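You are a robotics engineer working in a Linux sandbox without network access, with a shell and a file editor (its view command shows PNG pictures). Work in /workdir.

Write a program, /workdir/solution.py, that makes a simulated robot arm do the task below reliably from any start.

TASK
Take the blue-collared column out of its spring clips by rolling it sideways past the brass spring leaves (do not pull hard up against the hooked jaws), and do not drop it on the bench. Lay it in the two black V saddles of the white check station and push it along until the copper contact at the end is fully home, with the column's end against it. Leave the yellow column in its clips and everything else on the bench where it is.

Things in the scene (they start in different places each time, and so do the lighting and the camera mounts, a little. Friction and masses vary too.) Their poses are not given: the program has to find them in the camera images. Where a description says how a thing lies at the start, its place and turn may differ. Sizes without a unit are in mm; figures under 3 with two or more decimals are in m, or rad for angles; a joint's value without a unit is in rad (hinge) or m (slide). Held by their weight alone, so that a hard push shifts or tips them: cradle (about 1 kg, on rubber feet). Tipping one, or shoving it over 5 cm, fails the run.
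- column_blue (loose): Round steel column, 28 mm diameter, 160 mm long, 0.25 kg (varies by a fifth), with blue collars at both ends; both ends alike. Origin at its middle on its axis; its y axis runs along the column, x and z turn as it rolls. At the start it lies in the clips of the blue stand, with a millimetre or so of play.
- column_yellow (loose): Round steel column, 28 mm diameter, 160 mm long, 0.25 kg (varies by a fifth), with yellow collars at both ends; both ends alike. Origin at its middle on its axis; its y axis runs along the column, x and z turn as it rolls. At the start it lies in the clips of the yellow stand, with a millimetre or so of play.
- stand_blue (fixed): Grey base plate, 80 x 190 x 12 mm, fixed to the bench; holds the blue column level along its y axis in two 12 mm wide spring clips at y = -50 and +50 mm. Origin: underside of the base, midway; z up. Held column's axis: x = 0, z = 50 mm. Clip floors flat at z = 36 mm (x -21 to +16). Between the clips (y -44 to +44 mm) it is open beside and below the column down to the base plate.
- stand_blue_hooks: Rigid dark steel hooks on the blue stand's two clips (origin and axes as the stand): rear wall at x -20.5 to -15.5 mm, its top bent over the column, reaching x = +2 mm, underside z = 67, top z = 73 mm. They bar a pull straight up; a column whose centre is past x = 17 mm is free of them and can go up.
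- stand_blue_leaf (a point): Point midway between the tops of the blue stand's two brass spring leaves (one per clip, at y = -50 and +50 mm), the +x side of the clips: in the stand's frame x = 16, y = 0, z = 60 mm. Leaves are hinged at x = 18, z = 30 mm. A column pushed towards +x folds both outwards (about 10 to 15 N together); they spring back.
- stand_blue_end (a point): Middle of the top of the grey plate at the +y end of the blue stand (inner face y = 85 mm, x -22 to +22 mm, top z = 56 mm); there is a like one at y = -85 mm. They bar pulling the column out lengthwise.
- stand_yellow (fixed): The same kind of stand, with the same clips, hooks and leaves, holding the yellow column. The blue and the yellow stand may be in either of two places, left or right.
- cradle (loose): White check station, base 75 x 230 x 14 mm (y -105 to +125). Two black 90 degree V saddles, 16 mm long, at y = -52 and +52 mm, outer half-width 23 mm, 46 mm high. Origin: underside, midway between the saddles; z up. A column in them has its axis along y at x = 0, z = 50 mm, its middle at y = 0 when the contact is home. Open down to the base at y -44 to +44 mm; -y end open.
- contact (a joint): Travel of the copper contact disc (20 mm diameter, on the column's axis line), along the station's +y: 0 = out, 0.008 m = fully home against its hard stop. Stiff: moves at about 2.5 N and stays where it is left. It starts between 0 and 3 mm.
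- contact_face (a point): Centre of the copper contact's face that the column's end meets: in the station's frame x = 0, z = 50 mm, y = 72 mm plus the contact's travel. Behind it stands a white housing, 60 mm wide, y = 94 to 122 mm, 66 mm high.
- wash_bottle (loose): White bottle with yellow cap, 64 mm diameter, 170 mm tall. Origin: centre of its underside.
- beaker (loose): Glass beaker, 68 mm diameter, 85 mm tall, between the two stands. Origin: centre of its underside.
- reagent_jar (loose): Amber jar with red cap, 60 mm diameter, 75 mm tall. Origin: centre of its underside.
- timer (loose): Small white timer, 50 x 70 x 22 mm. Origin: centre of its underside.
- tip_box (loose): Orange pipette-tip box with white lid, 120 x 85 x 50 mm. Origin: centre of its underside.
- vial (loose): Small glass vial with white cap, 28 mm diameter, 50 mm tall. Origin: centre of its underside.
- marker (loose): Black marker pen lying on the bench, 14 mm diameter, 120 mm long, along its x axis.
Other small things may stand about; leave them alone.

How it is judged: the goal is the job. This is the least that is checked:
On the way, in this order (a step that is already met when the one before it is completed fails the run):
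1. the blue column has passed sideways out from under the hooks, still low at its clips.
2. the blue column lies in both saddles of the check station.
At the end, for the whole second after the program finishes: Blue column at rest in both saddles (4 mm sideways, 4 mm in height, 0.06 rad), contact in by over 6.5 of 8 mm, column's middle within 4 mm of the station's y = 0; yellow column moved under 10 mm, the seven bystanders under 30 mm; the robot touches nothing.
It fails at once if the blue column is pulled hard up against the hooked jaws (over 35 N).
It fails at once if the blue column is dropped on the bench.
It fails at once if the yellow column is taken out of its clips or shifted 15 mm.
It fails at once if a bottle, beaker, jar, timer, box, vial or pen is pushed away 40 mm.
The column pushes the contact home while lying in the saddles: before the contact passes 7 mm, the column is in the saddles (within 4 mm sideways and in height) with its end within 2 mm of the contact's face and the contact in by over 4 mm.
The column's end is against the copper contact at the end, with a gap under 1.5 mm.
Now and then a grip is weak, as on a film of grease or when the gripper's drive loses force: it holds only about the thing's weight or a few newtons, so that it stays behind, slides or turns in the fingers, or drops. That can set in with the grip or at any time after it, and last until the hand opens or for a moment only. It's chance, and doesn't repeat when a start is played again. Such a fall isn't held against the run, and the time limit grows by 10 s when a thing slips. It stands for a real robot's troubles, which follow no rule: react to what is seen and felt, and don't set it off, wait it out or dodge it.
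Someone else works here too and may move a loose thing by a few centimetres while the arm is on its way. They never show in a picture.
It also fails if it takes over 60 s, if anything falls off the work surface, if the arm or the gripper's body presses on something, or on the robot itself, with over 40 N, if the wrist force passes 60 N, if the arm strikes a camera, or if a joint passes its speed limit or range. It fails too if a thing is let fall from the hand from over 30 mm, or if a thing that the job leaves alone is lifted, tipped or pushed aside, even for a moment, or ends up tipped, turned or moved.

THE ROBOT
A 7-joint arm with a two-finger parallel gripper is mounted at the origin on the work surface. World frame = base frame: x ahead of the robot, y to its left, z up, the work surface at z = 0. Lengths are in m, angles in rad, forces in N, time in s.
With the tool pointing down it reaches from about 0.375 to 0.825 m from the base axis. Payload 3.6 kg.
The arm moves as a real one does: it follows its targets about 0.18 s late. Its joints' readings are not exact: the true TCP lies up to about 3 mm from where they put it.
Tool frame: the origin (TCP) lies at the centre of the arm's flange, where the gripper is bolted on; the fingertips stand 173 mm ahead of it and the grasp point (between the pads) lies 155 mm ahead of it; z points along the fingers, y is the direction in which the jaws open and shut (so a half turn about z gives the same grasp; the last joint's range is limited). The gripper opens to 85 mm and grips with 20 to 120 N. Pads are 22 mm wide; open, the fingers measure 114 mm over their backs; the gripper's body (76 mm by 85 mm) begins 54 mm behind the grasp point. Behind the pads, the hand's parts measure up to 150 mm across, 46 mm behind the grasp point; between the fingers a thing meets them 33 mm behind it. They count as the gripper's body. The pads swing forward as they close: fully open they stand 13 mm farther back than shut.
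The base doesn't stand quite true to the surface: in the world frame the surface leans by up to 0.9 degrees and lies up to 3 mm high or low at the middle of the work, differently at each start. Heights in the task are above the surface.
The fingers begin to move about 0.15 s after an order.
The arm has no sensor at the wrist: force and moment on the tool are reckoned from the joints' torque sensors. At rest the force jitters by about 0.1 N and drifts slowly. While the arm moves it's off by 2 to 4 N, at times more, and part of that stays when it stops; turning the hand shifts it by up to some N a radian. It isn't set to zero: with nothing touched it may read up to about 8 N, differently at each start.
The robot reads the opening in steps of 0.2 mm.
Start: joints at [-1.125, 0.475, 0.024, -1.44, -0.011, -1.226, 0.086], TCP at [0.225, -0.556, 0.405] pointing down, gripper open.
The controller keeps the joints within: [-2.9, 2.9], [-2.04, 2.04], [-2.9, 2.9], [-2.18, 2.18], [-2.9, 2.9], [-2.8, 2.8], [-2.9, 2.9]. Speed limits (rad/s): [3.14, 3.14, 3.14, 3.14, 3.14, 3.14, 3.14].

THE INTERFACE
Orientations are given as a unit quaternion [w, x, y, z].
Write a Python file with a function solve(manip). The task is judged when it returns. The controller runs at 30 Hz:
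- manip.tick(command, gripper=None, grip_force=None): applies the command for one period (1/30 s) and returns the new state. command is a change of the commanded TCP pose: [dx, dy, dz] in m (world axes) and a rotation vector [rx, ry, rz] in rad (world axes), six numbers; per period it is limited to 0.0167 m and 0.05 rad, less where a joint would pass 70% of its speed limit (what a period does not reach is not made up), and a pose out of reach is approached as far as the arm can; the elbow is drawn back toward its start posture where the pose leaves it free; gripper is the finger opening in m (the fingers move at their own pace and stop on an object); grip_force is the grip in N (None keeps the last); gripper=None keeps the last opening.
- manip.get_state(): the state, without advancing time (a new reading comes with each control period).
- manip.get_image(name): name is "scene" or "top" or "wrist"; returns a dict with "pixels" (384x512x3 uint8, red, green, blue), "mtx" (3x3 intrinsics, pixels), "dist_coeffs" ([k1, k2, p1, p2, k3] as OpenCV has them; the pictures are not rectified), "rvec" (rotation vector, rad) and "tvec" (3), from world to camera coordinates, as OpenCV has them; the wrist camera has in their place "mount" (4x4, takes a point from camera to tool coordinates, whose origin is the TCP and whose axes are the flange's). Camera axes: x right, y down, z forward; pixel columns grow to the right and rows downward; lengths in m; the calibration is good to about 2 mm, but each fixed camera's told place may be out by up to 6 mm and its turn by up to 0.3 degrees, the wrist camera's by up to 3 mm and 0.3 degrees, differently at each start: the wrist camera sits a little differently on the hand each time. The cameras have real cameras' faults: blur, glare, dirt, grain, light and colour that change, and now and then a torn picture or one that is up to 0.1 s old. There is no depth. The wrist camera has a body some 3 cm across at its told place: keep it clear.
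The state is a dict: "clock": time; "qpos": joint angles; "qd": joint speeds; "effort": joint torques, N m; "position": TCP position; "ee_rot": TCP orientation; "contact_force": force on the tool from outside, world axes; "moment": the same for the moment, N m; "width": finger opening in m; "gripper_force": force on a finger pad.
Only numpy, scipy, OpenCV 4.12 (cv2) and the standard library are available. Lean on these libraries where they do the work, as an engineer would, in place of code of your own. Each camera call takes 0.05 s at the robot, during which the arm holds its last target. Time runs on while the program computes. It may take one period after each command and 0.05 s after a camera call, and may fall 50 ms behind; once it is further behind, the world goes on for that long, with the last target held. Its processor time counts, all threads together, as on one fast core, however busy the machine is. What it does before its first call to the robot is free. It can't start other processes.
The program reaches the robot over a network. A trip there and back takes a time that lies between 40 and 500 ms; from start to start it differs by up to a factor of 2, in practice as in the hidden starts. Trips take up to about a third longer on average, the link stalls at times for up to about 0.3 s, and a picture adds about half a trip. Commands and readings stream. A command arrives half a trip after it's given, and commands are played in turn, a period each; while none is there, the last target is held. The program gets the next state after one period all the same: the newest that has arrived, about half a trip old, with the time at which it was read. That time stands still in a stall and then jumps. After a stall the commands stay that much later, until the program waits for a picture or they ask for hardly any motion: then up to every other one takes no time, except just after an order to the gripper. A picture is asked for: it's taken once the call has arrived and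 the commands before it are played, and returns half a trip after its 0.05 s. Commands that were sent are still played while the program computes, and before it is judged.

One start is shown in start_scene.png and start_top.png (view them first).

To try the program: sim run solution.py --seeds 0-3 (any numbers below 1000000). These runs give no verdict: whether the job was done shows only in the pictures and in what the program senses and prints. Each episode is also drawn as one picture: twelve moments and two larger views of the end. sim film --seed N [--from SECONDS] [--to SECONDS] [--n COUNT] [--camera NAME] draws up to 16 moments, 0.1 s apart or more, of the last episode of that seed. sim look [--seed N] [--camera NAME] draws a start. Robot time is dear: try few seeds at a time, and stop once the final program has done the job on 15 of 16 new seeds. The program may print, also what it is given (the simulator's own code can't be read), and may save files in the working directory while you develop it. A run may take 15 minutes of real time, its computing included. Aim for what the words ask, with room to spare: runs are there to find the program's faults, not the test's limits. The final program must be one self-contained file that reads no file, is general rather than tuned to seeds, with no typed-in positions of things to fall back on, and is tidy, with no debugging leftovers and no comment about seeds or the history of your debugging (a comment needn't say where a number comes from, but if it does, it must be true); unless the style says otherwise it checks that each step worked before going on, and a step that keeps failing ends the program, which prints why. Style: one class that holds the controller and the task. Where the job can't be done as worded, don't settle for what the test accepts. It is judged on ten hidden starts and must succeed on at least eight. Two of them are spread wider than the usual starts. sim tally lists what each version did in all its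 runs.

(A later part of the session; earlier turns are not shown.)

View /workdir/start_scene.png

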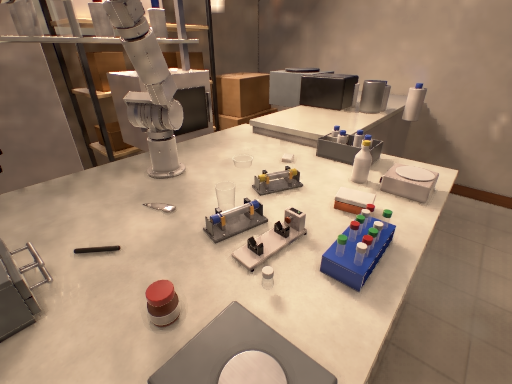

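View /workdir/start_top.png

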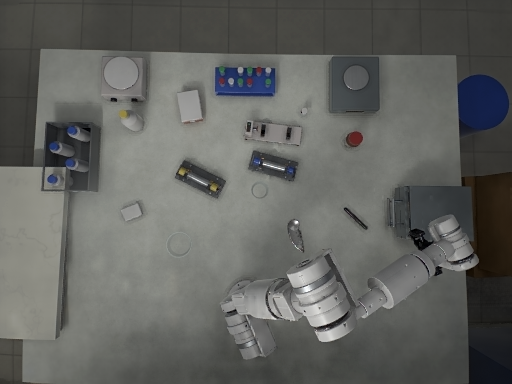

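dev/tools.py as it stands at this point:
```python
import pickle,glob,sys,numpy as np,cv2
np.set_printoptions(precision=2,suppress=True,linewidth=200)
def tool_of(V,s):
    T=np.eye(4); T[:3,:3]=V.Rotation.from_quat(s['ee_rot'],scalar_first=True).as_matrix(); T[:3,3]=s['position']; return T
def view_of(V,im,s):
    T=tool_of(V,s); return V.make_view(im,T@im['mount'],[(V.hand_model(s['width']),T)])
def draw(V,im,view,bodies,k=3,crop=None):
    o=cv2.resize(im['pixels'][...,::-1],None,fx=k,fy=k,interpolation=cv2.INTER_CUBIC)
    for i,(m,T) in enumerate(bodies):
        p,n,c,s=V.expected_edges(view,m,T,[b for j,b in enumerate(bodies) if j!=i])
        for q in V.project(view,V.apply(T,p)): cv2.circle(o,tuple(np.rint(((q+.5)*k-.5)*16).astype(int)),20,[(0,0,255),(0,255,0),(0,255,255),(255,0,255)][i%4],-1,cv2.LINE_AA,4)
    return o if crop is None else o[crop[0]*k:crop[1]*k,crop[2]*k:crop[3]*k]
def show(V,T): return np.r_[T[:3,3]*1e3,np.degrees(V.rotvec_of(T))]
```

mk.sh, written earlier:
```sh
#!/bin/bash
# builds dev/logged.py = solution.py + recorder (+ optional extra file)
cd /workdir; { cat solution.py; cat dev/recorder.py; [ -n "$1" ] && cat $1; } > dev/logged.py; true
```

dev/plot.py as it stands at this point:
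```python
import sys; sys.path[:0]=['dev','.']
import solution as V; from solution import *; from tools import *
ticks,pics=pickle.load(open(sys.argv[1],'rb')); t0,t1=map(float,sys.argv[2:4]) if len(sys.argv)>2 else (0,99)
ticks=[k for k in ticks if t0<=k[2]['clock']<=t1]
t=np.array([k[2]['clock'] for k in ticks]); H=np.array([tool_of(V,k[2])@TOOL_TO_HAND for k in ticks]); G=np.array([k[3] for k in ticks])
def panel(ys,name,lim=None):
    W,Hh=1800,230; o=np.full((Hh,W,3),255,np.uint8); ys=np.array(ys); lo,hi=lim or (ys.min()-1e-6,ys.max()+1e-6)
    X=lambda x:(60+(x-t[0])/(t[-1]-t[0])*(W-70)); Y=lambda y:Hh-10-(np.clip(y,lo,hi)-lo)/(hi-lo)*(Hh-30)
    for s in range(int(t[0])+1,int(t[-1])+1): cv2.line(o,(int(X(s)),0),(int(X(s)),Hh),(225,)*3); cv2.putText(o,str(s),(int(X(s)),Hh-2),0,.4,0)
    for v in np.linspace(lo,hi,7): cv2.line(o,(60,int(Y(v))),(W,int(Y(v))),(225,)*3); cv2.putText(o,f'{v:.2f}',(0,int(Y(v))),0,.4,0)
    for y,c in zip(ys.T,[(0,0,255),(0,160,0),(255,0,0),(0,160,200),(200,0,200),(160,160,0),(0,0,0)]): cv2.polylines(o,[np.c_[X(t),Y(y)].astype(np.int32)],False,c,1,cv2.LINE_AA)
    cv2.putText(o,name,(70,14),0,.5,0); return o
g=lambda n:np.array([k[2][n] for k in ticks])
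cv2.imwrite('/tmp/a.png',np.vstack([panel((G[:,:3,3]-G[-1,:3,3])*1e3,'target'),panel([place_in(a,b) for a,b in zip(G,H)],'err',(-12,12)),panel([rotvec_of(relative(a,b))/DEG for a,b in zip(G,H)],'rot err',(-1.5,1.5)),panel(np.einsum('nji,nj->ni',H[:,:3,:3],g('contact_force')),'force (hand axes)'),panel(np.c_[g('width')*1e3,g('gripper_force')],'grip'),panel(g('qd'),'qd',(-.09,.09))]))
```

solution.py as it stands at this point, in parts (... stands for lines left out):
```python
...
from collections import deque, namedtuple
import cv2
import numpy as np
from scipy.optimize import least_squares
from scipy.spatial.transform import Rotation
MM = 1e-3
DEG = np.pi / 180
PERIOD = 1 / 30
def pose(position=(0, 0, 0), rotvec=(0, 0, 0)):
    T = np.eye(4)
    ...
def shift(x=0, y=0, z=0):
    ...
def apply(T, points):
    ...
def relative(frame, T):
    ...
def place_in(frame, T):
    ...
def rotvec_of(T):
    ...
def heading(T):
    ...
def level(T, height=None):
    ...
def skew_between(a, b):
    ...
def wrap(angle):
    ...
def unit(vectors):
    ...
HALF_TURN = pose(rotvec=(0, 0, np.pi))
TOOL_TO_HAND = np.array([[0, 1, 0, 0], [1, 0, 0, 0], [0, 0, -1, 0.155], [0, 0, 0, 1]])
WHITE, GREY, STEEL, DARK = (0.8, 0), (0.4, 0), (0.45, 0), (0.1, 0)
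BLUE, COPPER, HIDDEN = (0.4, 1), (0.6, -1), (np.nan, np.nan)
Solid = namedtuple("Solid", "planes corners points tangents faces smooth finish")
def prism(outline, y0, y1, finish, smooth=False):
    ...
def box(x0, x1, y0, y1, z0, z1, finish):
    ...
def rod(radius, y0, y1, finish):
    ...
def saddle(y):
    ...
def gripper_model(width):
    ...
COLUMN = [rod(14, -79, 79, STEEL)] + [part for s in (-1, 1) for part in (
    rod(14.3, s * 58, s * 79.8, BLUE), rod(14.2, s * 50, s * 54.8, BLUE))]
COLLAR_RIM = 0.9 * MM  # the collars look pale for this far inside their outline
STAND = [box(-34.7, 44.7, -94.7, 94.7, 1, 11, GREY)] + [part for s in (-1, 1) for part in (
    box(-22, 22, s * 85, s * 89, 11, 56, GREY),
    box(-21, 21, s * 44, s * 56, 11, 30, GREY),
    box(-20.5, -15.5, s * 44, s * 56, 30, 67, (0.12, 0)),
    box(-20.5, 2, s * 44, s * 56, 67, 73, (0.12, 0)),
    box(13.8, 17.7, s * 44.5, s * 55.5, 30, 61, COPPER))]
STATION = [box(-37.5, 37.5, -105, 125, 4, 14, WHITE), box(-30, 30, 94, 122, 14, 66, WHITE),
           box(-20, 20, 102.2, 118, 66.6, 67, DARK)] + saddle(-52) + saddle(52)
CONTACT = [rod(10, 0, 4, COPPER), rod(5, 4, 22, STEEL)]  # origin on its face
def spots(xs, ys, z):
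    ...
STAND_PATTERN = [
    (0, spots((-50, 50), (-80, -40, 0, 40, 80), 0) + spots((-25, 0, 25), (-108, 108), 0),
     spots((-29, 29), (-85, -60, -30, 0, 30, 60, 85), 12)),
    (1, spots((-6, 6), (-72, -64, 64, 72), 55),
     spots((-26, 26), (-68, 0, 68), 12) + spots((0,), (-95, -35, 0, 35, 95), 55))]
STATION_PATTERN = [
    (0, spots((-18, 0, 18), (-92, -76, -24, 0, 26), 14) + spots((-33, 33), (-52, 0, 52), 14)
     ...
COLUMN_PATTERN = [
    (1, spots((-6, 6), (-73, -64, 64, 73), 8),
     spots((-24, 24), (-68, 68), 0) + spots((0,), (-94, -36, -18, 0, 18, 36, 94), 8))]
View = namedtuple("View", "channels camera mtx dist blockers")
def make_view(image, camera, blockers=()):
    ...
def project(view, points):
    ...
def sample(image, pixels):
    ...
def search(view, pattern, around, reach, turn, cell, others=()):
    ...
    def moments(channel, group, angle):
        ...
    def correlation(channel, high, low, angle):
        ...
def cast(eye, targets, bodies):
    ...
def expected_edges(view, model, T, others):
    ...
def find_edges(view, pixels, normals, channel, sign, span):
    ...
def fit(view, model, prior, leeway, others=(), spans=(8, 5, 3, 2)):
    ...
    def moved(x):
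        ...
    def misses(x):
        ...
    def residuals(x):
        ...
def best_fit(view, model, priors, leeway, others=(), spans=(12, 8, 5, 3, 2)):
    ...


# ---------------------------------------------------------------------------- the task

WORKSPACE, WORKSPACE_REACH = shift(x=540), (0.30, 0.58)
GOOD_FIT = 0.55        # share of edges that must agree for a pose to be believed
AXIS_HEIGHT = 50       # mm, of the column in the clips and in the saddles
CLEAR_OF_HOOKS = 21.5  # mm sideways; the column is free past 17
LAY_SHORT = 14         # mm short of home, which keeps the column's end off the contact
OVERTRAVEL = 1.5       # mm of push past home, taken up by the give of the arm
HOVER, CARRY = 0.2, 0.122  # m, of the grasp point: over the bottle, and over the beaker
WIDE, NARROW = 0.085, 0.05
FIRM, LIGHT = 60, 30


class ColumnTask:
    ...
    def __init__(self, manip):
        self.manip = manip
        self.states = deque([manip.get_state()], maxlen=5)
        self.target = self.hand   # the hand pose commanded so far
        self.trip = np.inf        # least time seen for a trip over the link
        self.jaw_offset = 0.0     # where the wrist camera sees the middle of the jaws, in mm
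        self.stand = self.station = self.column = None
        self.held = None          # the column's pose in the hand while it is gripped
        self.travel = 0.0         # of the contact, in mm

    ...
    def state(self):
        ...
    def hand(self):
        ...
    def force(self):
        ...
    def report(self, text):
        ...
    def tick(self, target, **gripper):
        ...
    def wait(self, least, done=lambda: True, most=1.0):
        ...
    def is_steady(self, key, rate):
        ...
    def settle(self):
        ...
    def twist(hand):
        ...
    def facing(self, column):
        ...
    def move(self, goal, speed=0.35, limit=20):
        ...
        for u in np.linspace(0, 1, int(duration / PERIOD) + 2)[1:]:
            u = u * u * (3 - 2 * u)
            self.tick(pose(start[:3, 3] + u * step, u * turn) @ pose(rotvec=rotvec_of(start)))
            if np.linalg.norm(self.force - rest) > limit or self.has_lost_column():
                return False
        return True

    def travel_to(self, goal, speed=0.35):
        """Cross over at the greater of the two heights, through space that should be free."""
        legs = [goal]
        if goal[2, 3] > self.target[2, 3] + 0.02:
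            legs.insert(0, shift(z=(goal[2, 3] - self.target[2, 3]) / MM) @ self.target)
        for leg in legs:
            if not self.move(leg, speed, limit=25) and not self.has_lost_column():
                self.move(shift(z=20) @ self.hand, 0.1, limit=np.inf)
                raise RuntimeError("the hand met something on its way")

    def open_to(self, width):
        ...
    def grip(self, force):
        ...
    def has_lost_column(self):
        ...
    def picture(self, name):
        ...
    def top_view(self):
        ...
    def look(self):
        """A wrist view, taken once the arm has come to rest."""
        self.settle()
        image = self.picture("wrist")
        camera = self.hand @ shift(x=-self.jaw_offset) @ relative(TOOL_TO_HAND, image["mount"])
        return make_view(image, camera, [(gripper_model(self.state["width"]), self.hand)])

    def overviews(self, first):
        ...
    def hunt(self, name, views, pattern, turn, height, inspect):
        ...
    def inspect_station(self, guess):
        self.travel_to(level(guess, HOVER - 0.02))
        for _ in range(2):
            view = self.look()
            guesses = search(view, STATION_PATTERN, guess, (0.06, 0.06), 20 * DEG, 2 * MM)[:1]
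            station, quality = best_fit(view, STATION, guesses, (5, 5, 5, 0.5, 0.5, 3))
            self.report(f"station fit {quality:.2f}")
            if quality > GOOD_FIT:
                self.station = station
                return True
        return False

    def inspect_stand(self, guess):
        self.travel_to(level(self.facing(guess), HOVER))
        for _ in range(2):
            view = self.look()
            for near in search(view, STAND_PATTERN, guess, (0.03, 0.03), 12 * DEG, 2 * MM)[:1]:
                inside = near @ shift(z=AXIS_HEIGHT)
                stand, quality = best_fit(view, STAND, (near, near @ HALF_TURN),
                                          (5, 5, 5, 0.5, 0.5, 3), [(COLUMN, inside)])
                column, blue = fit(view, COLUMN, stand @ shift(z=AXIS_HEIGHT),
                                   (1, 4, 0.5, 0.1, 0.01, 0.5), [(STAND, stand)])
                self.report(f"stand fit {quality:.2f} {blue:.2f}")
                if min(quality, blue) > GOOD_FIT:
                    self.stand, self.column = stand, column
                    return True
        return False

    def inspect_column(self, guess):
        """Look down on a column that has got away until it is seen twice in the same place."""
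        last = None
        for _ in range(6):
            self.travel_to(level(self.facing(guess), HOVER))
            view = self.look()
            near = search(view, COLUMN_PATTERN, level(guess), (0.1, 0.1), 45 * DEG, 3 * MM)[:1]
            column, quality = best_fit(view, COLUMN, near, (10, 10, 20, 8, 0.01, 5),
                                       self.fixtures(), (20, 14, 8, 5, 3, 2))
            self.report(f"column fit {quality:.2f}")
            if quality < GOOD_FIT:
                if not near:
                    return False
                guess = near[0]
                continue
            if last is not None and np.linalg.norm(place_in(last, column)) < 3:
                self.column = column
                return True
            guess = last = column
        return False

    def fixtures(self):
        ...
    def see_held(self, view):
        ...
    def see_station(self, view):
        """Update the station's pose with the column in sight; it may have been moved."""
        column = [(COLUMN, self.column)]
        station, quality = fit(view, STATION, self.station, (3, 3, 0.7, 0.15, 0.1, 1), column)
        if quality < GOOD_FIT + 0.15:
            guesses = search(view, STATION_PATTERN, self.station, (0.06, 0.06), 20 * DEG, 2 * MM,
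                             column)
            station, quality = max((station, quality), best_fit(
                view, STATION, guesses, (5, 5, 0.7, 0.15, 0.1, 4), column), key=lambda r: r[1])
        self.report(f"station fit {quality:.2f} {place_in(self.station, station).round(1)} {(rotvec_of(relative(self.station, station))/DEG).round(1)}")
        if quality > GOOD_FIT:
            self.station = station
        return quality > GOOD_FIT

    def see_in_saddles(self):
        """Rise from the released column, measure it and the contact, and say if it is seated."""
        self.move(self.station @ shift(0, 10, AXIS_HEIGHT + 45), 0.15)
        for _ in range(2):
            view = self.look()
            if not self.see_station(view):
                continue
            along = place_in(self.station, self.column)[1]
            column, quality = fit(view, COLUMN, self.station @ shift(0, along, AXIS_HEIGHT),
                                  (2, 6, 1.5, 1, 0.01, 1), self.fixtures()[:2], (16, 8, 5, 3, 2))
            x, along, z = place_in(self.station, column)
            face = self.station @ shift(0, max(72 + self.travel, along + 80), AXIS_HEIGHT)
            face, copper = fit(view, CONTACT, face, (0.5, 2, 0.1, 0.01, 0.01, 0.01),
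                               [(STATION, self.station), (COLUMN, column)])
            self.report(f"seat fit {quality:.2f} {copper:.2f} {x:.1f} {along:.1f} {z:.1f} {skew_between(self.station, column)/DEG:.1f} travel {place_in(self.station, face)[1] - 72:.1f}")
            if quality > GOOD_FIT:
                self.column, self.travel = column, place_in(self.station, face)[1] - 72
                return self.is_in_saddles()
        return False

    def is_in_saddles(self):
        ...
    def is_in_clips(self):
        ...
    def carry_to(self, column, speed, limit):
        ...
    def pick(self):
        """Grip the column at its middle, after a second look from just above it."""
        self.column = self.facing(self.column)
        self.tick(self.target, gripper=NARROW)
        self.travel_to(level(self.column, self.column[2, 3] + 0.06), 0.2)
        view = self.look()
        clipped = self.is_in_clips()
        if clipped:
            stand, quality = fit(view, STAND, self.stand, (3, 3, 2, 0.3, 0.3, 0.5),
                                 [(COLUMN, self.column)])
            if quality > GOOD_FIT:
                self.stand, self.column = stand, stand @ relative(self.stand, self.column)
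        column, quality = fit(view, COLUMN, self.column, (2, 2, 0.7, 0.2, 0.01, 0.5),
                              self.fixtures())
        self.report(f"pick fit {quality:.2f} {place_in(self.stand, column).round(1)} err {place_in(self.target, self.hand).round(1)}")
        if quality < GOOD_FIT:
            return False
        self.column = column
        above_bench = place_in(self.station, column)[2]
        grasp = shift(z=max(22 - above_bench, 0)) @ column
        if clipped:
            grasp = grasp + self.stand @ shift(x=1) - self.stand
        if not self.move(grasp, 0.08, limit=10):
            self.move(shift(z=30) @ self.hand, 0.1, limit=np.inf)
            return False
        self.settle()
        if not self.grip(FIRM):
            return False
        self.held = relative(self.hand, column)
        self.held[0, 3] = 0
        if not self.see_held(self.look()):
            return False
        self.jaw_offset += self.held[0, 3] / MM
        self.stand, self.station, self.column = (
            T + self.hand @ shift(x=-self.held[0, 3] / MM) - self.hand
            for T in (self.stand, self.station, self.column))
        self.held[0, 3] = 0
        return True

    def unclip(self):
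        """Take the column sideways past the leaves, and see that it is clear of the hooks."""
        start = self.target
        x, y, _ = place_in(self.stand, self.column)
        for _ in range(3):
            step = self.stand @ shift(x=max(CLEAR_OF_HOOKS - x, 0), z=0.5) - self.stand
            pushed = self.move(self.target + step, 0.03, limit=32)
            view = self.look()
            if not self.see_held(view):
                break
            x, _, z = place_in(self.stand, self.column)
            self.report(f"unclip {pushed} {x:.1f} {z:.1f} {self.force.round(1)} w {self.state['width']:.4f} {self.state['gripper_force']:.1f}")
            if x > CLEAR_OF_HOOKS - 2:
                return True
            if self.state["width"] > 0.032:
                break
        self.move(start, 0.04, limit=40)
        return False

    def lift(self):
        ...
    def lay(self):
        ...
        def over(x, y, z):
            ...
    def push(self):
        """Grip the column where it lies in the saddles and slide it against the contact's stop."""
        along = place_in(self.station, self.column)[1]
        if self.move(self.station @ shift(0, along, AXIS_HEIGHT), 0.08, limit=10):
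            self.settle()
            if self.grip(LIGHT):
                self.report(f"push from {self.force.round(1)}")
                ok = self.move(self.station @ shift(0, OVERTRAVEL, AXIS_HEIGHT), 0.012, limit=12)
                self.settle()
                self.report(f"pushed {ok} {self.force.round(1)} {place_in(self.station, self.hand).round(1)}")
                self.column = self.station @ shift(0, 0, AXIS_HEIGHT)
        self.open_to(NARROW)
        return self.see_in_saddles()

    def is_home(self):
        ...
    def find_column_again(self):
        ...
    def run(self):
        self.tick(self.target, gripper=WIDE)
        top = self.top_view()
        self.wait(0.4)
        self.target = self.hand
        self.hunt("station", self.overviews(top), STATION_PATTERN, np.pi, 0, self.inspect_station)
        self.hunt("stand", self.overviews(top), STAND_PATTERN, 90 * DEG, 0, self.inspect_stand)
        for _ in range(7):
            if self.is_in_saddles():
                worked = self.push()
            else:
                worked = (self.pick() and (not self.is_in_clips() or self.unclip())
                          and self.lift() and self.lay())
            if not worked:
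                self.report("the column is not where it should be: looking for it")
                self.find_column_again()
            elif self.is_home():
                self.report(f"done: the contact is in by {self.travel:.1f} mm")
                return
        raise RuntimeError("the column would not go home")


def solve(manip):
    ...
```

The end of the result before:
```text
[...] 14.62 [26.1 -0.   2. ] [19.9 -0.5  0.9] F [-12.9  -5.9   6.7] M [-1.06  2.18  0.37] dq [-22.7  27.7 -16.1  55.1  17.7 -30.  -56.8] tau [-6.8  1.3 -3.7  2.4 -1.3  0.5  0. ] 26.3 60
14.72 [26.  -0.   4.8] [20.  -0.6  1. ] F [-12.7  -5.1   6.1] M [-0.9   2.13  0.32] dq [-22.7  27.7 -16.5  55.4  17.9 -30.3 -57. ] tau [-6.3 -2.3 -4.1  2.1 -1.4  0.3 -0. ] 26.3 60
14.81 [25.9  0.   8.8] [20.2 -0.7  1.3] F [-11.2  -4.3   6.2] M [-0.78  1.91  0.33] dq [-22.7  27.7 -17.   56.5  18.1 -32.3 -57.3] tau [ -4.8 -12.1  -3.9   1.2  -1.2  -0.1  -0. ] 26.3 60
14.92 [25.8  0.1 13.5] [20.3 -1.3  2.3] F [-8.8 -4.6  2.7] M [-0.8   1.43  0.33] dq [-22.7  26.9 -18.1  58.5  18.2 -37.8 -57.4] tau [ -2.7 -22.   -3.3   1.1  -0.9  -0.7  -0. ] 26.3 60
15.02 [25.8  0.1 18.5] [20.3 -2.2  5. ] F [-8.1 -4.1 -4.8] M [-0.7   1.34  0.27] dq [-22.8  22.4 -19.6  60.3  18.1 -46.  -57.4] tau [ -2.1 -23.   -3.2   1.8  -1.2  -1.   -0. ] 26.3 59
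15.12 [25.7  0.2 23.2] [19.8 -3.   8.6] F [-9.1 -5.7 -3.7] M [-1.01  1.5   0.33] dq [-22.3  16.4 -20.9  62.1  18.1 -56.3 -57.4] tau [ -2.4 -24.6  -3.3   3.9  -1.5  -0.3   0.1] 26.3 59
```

```bash
cd /workdir; cat > dev/over.py <<'E'
import sys; sys.path[:0]=['dev','.']
import solution as V; from solution import *; from tools import *
def mkview(im,s,snap):
    H=tool_of(V,s)@TOOL_TO_HAND
    return make_view(im,H@shift(x=-float(snap['jaw_offset']))@relative(TOOL_TO_HAND,im['mount']),[(gripper_model(s['width']),H)]),H
if __name__=='__main__':
    ticks,pics=pickle.load(open(sys.argv[1],'rb')); t0,t1=map(float,sys.argv[2:4]); out=[]
    for n,im,s,pre,post in pics:
        if n!='wrist' or not t0<=s['clock']<=t1: continue
        v,H=mkview(im,s,post); b=[]
        if post['station'] is not None: b.append((STATION,post['station']))
        if post['column'] is not None: b+=[(COLUMN,post['column']),(CONTACT,post['station']@shift(0,72+post['travel'],50))]
        if post['stand'] is not None: b.append((STAND,post['stand']))
        o=draw(V,im,v,b,k=2,crop=(0,384,100,300) if len(sys.argv)<5 else None).copy(); cv2.putText(o,f"{s['clock']:.1f}",(5,25),0,.8,(0,0,255),2); out.append(o)
    n=5 if len(sys.argv)<5 else 2
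    while len(out)%n: out.append(out[0]*0)
    cv2.imwrite('/tmp/a.png',np.vstack([np.hstack(out[i:i+n]) for i in range(0,len(out),n)]))
E
python3 dev/over.py data/run_21479915.pkl 6 37.6
```

View /tmp/a.png

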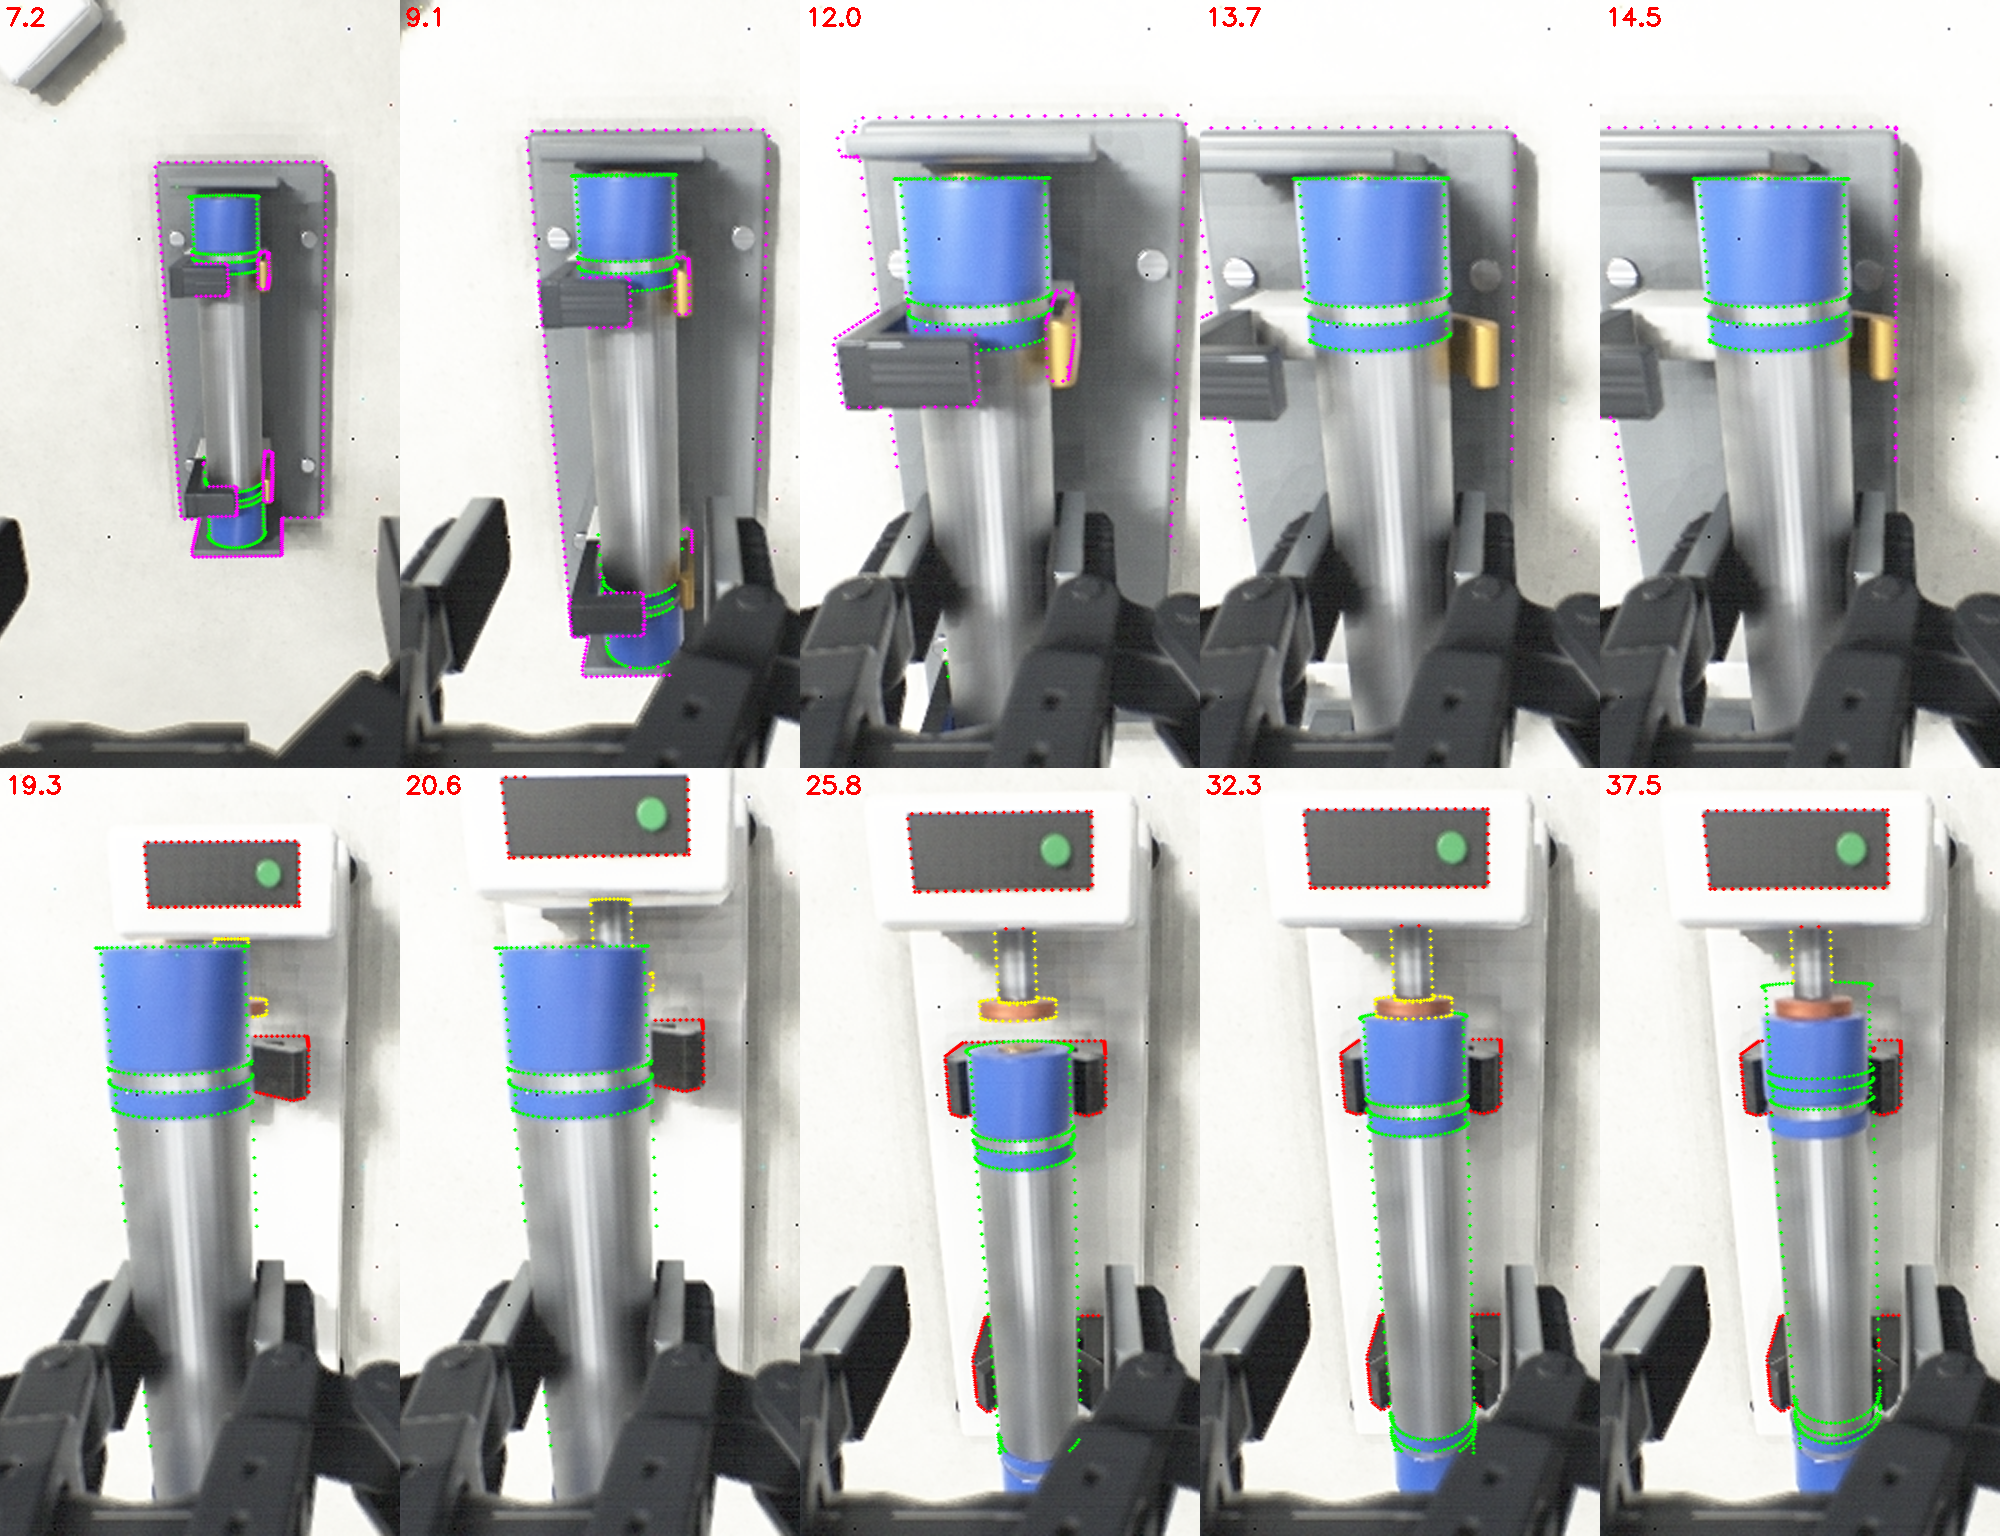

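```bash
cd /workdir; python3 - <<'E'
s=open('solution.py').read()
def rep(a,b,n=1):
    global s
    assert s.count(a)>=1,a
    s=s.replace(a,b) if n==0 else s.replace(a,b,n)
rep("        self.trip = np.inf ","        self.trims = 0\n        self.trip = np.inf ")
rep('''    def travel_to(self''','''    def press(self, direction, distance, speed, limit):
        """Push until the hand has really moved `distance` mm, as the joints give under load.
        Return False if the force along the push passes `limit` or the hand does not follow."""
        origin, rest, ordered = self.hand[:3, 3], self.force, 0
        while ordered < distance + MOST_GIVE and (rest - self.force) @ direction < limit:
            left = distance - (self.hand[:3, 3] - origin) @ direction / MM
            if left <= 0:
                return True
            link_is_live = self.state["clock"] > self.states[-3]["clock"]
            step = np.clip(left / (self.trip + 0.35), 5, speed) * PERIOD * link_is_live
            self.tick(shift(*direction * step) @ self.target)
            ordered += step
        return False

    def trim(self):
        """Bring the remembered target in line with where the arm rests when it touches nothing."""
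        self.states.append(self.manip.get_state())
        self.trims += 1
        error = relative(self.target, self.hand)
        self.target = self.target @ pose(error[:3, 3] / self.trims, rotvec_of(error) / self.trims)

    def travel_to(self''')
rep("OVERTRAVEL = 1.5       # mm of push past home, taken up by the give of the arm","OVERTRAVEL = 0.4       # mm of push past home\nMOST_GIVE = 20         # mm by which the hand may lag its target in a push")
rep("                self.station = station\n                return True","                self.station = station\n                self.trim()\n                return True")
rep("                    self.stand, self.column = stand, column\n","                    self.stand, self.column = stand, column\n                    self.trim()\n")
rep("        self.column = column\n        above_bench","        self.column = column\n        self.trim()\n        above_bench")
rep("        top = self.top_view()\n        self.wait(0.4)\n        self.target = self.hand\n","        top = self.top_view()\n")
a=s.index("        x, y, _ = place_in(self.stand, self.column)\n        for _ in range(3)"); b=s.index("            view = self.look()",a)
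s=s[:a]+'''        x = place_in(self.stand, self.column)[0]
        for _ in range(2):
            pushed = self.press(self.stand[:3, 0], CLEAR_OF_HOOKS - x, 30, limit=32)
'''+s[b:]
rep("CLEAR_OF_HOOKS = 21.5 ","CLEAR_OF_HOOKS = 20.5 ")
rep("if x > CLEAR_OF_HOOKS - 2:","if x > CLEAR_OF_HOOKS - 1.5:")
rep('''                ok = self.move(self.station @ shift(0, OVERTRAVEL, AXIS_HEIGHT), 0.012, limit=12)
''','''                held = relative(self.hand, self.column)
                ok = self.press(self.station[:3, 1], OVERTRAVEL - along, 20, limit=9)
''')
rep("self.column = self.station @ shift(0, 0, AXIS_HEIGHT)","self.column = self.hand @ held")
rep('''            column, quality = fit(view, COLUMN, self.station @ shift(0, along, AXIS_HEIGHT),
                                  (2, 6, 1.5, 1, 0.01, 1), self.fixtures()[:2], (16, 8, 5, 3, 2))
''','''            for places in ([along], range(-24, 1, 4)):
                seats = [self.station @ shift(0, y, AXIS_HEIGHT) for y in places]
                column, quality = best_fit(view, COLUMN, seats, (0.5, 3, 0.3, 0.1, 0.01, 0.3),
                                           self.fixtures()[:2], (6, 4, 2))
                if quality > GOOD_FIT:
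                    break
''')
open('solution.py','w').write(s)
E
dev/mk.sh; time sim run dev/logged.py --seeds 1-3
```

```text
seed 1: ran (30.0 s, 0.81 s of it while the program computed)
  peaks (forces smoothed over 0.04 s; joint_speed as a share of its limit): {'wrist_N': 19.23, 'joint_speed': 0.22}
  printed:
      4.3 s  station fit 0.92
      7.4 s  stand fit 0.82 0.69
      8.9 s  pick fit 0.66 [ 0.2  1.3 49.2] err [-0.   0.6 -0.1]
     11.7 s  held fit 0.66 [-2.5 -1.5 -0.1] [-0.9  0.1  0.1]
     13.5 s  held fit 0.63 [-0.  -1.5  1.1] [-0.9  0.1  0.1]
     13.5 s  unclip True 23.5 51.8 [-11.4   0.9   8. ] w 0.0263 60.2
     17.3 s  held fit 0.67 [ 1.  -1.3  1.7] [-1.2  0.1  0.7]
     17.3 s  station fit 0.83 [ 0.1 -0.5  0.4] [ 0.   0.  -0.2]
     18.7 s  held fit 0.70 [ 1.5 -1.3  2.3] [-1.4  0.1  0.9]
     18.7 s  station fit 0.82 [ 0.1 -0.1  0.5] [0.1 0.  0. ]
     20.4 s  near seat [ 0.4 -0.2  5.3] [-2.8  3.2 -4.5]
     21.7 s  at seat [ 1.4 -0.2  1. ] [-2.   2.1  8.2]
     23.4 s  station fit 0.87 [ 0.3 -0.6  0.1] [0.  0.  0.1]
     23.4 s  seat fit 0.66 0.66 0.2 -13.2 49.9 0.1 travel 0.6
     25.5 s  push from [-4.4  3.7  3.7]
     27.0 s  pushed False [-3.5 -7.4 16.2] [ 0.  -1.9 49.9]
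     28.6 s  station fit 0.85 [0.9 0.4 0.1] [0.  0.  0.2]
     28.6 s  seat fit 0.64 0.64 0.1 0.0 49.9 0.1 travel 7.5
     28.6 s  done: the contact is in by 7.5 mm
    /workdir/data/run_21499167.pkl trip 0.072
seed 2: ran (36.26 s, 0.97 s of it while the program computed)
  peaks (forces smoothed over 0.04 s; joint_speed as a share of its limit): {'wrist_N': 20.42, 'joint_speed': 0.24}; upsets: ['cradle was moved 19 mm at 2.8 s']
  printed:
      3.9 s  station fit 0.81
      6.5 s  stand fit 0.76 0.73
      8.4 s  pick fit 0.71 [ 0.4  0.2 49. ] err [-0.3 -0.2 -0.5]
     11.4 s  held fit 0.77 [ 0.5 -0.2  0.2] [-0.8 -0.2  0.2]
     13.1 s  held fit 0.83 [ 0.  -0.2  1.3] [-1.1 -0.2  0.2]
     13.1 s  unclip True 25.3 50.9 [-10.8   2.6   7.8] w 0.0263 59.8
     17.2 s  held fit 0.76 [0.8 0.  1.6] [-0.9 -0.2  0.5]
     17.2 s  station fit 0.81 [ 0.6 -1.5  0.6] [ 0.1 -0.  -0.1]
     18.6 s  held fit 0.77 [ 0.9 -0.   1.8] [-1.  -0.2  0.6]
     18.6 s  station fit 0.80 [-0.2  0.8  0.5] [0.  0.  0.1]
     20.4 s  near seat [0.3 0.3 5.2] [-1.8  0.6 -5.6]
     21.7 s  at seat [ 1.  -0.2  0.8] [-1.3  3.   7.7]
     23.4 s  station fit 0.81 [ 0.4 -0.5  0.1] [ 0.1 -0.  -0. ]
     23.4 s  seat fit 0.56 0.66 0.1 -13.5 49.9 0.1 travel 1.4
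     25.4 s  push from [-1.3  0.4  1.4]
     27.0 s  pushed False [ -4.4 -12.   16.6] [-0.5 -5.5 49.9]
     28.6 s  station fit 0.82 [-0.   0.4 -0.2] [ 0.1 -0.   0. ]
     28.6 s  seat fit 0.63 0.54 -0.1 -5.6 49.7 0.1 travel 2.0
     30.6 s  push from [-4.8 -0.1  3.7]
     33.1 s  pushed True [-3.8 -9.7 11.9] [-0.4  1.9 49.9]
     34.8 s  station fit 0.80 [0.2 1.1 0.2] [ 0.  -0.  -0.2]
     34.8 s  seat fit 0.68 0.62 -0.1 0.5 49.7 0.1 travel 8.1
     34.8 s  done: the contact is in by 8.1 mm
    /workdir/data/run_21500556.pkl trip 0.083
seed 3: ran (29.76 s, 0.86 s of it while the program computed)
  peaks (forces smoothed over 0.04 s; joint_speed as a share of its limit): {'wrist_N': 15.27, 'joint_speed': 0.28}; upsets: ['cradle was moved 25 mm at 2.4 s']
  printed:
      3.9 s  station fit 0.98
      6.4 s  stand fit 0.76 0.86
      8.0 s  pick fit 0.76 [ 0.7 -0.2 49.4] err [-0.8  0.4 -0.5]
     10.7 s  held fit 0.67 [ 0.7 -1.2  0.4] [-1.  -0.2 -0. ]
     12.5 s  held fit 0.77 [-0.5  0.5  1.6] [-1.  -0.2  0.1]
     12.5 s  unclip True 24.3 52.2 [-11.1   1.8   8. ] w 0.0263 59.8
     17.0 s  held fit 0.74 [0.2 0.5 1.6] [-1.1 -0.2  0.4]
     17.0 s  station fit 0.90 [ 1.9 -0.4  0.4] [ 0.  -0.   0.1]
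     18.3 s  held fit 0.75 [0.3 0.5 1.6] [-1.2 -0.1  0.6]
     18.3 s  station fit 0.92 [-0.8  0.6  0.6] [ 0.1  0.  -0.2]
     20.0 s  near seat [ 0.4 -0.1  5.4] [-0.   1.7 -0.1]
     21.3 s  at seat [ 1.  -0.2  0.3] [-0.9 -0.5  6.8]
     22.9 s  station fit 0.90 [ 0.7 -1.   0.1] [ 0.1 -0.  -0. ]
     22.9 s  seat fit 0.58 0.62 0.1 -13.2 49.9 0.1 travel 2.8
     24.9 s  push from [-1.6 -1.   2. ]
     26.8 s  pushed True [-3.8 -8.3  8.4] [ 0.1  0.3 50.4]
     28.3 s  station fit 0.91 [-0.1  0.7 -0.1] [ 0.1 -0.1  0.1]
     28.3 s  seat fit 0.64 0.72 0.0 0.4 49.5 0.1 travel 8.0
     28.3 s  done: the contact is in by 8.0 mm
    /workdir/data/run_21499582.pkl trip 0.061
seed 1 drawn, picture: /workdir/pics/film_8_1.png
seed 2 drawn, picture: /workdir/pics/film_8_2.png
seed 3 drawn, picture: /workdir/pics/film_8_3.png
3 run

real	1m47.308s
user	0m0.051s
sys	0m0.008s
```

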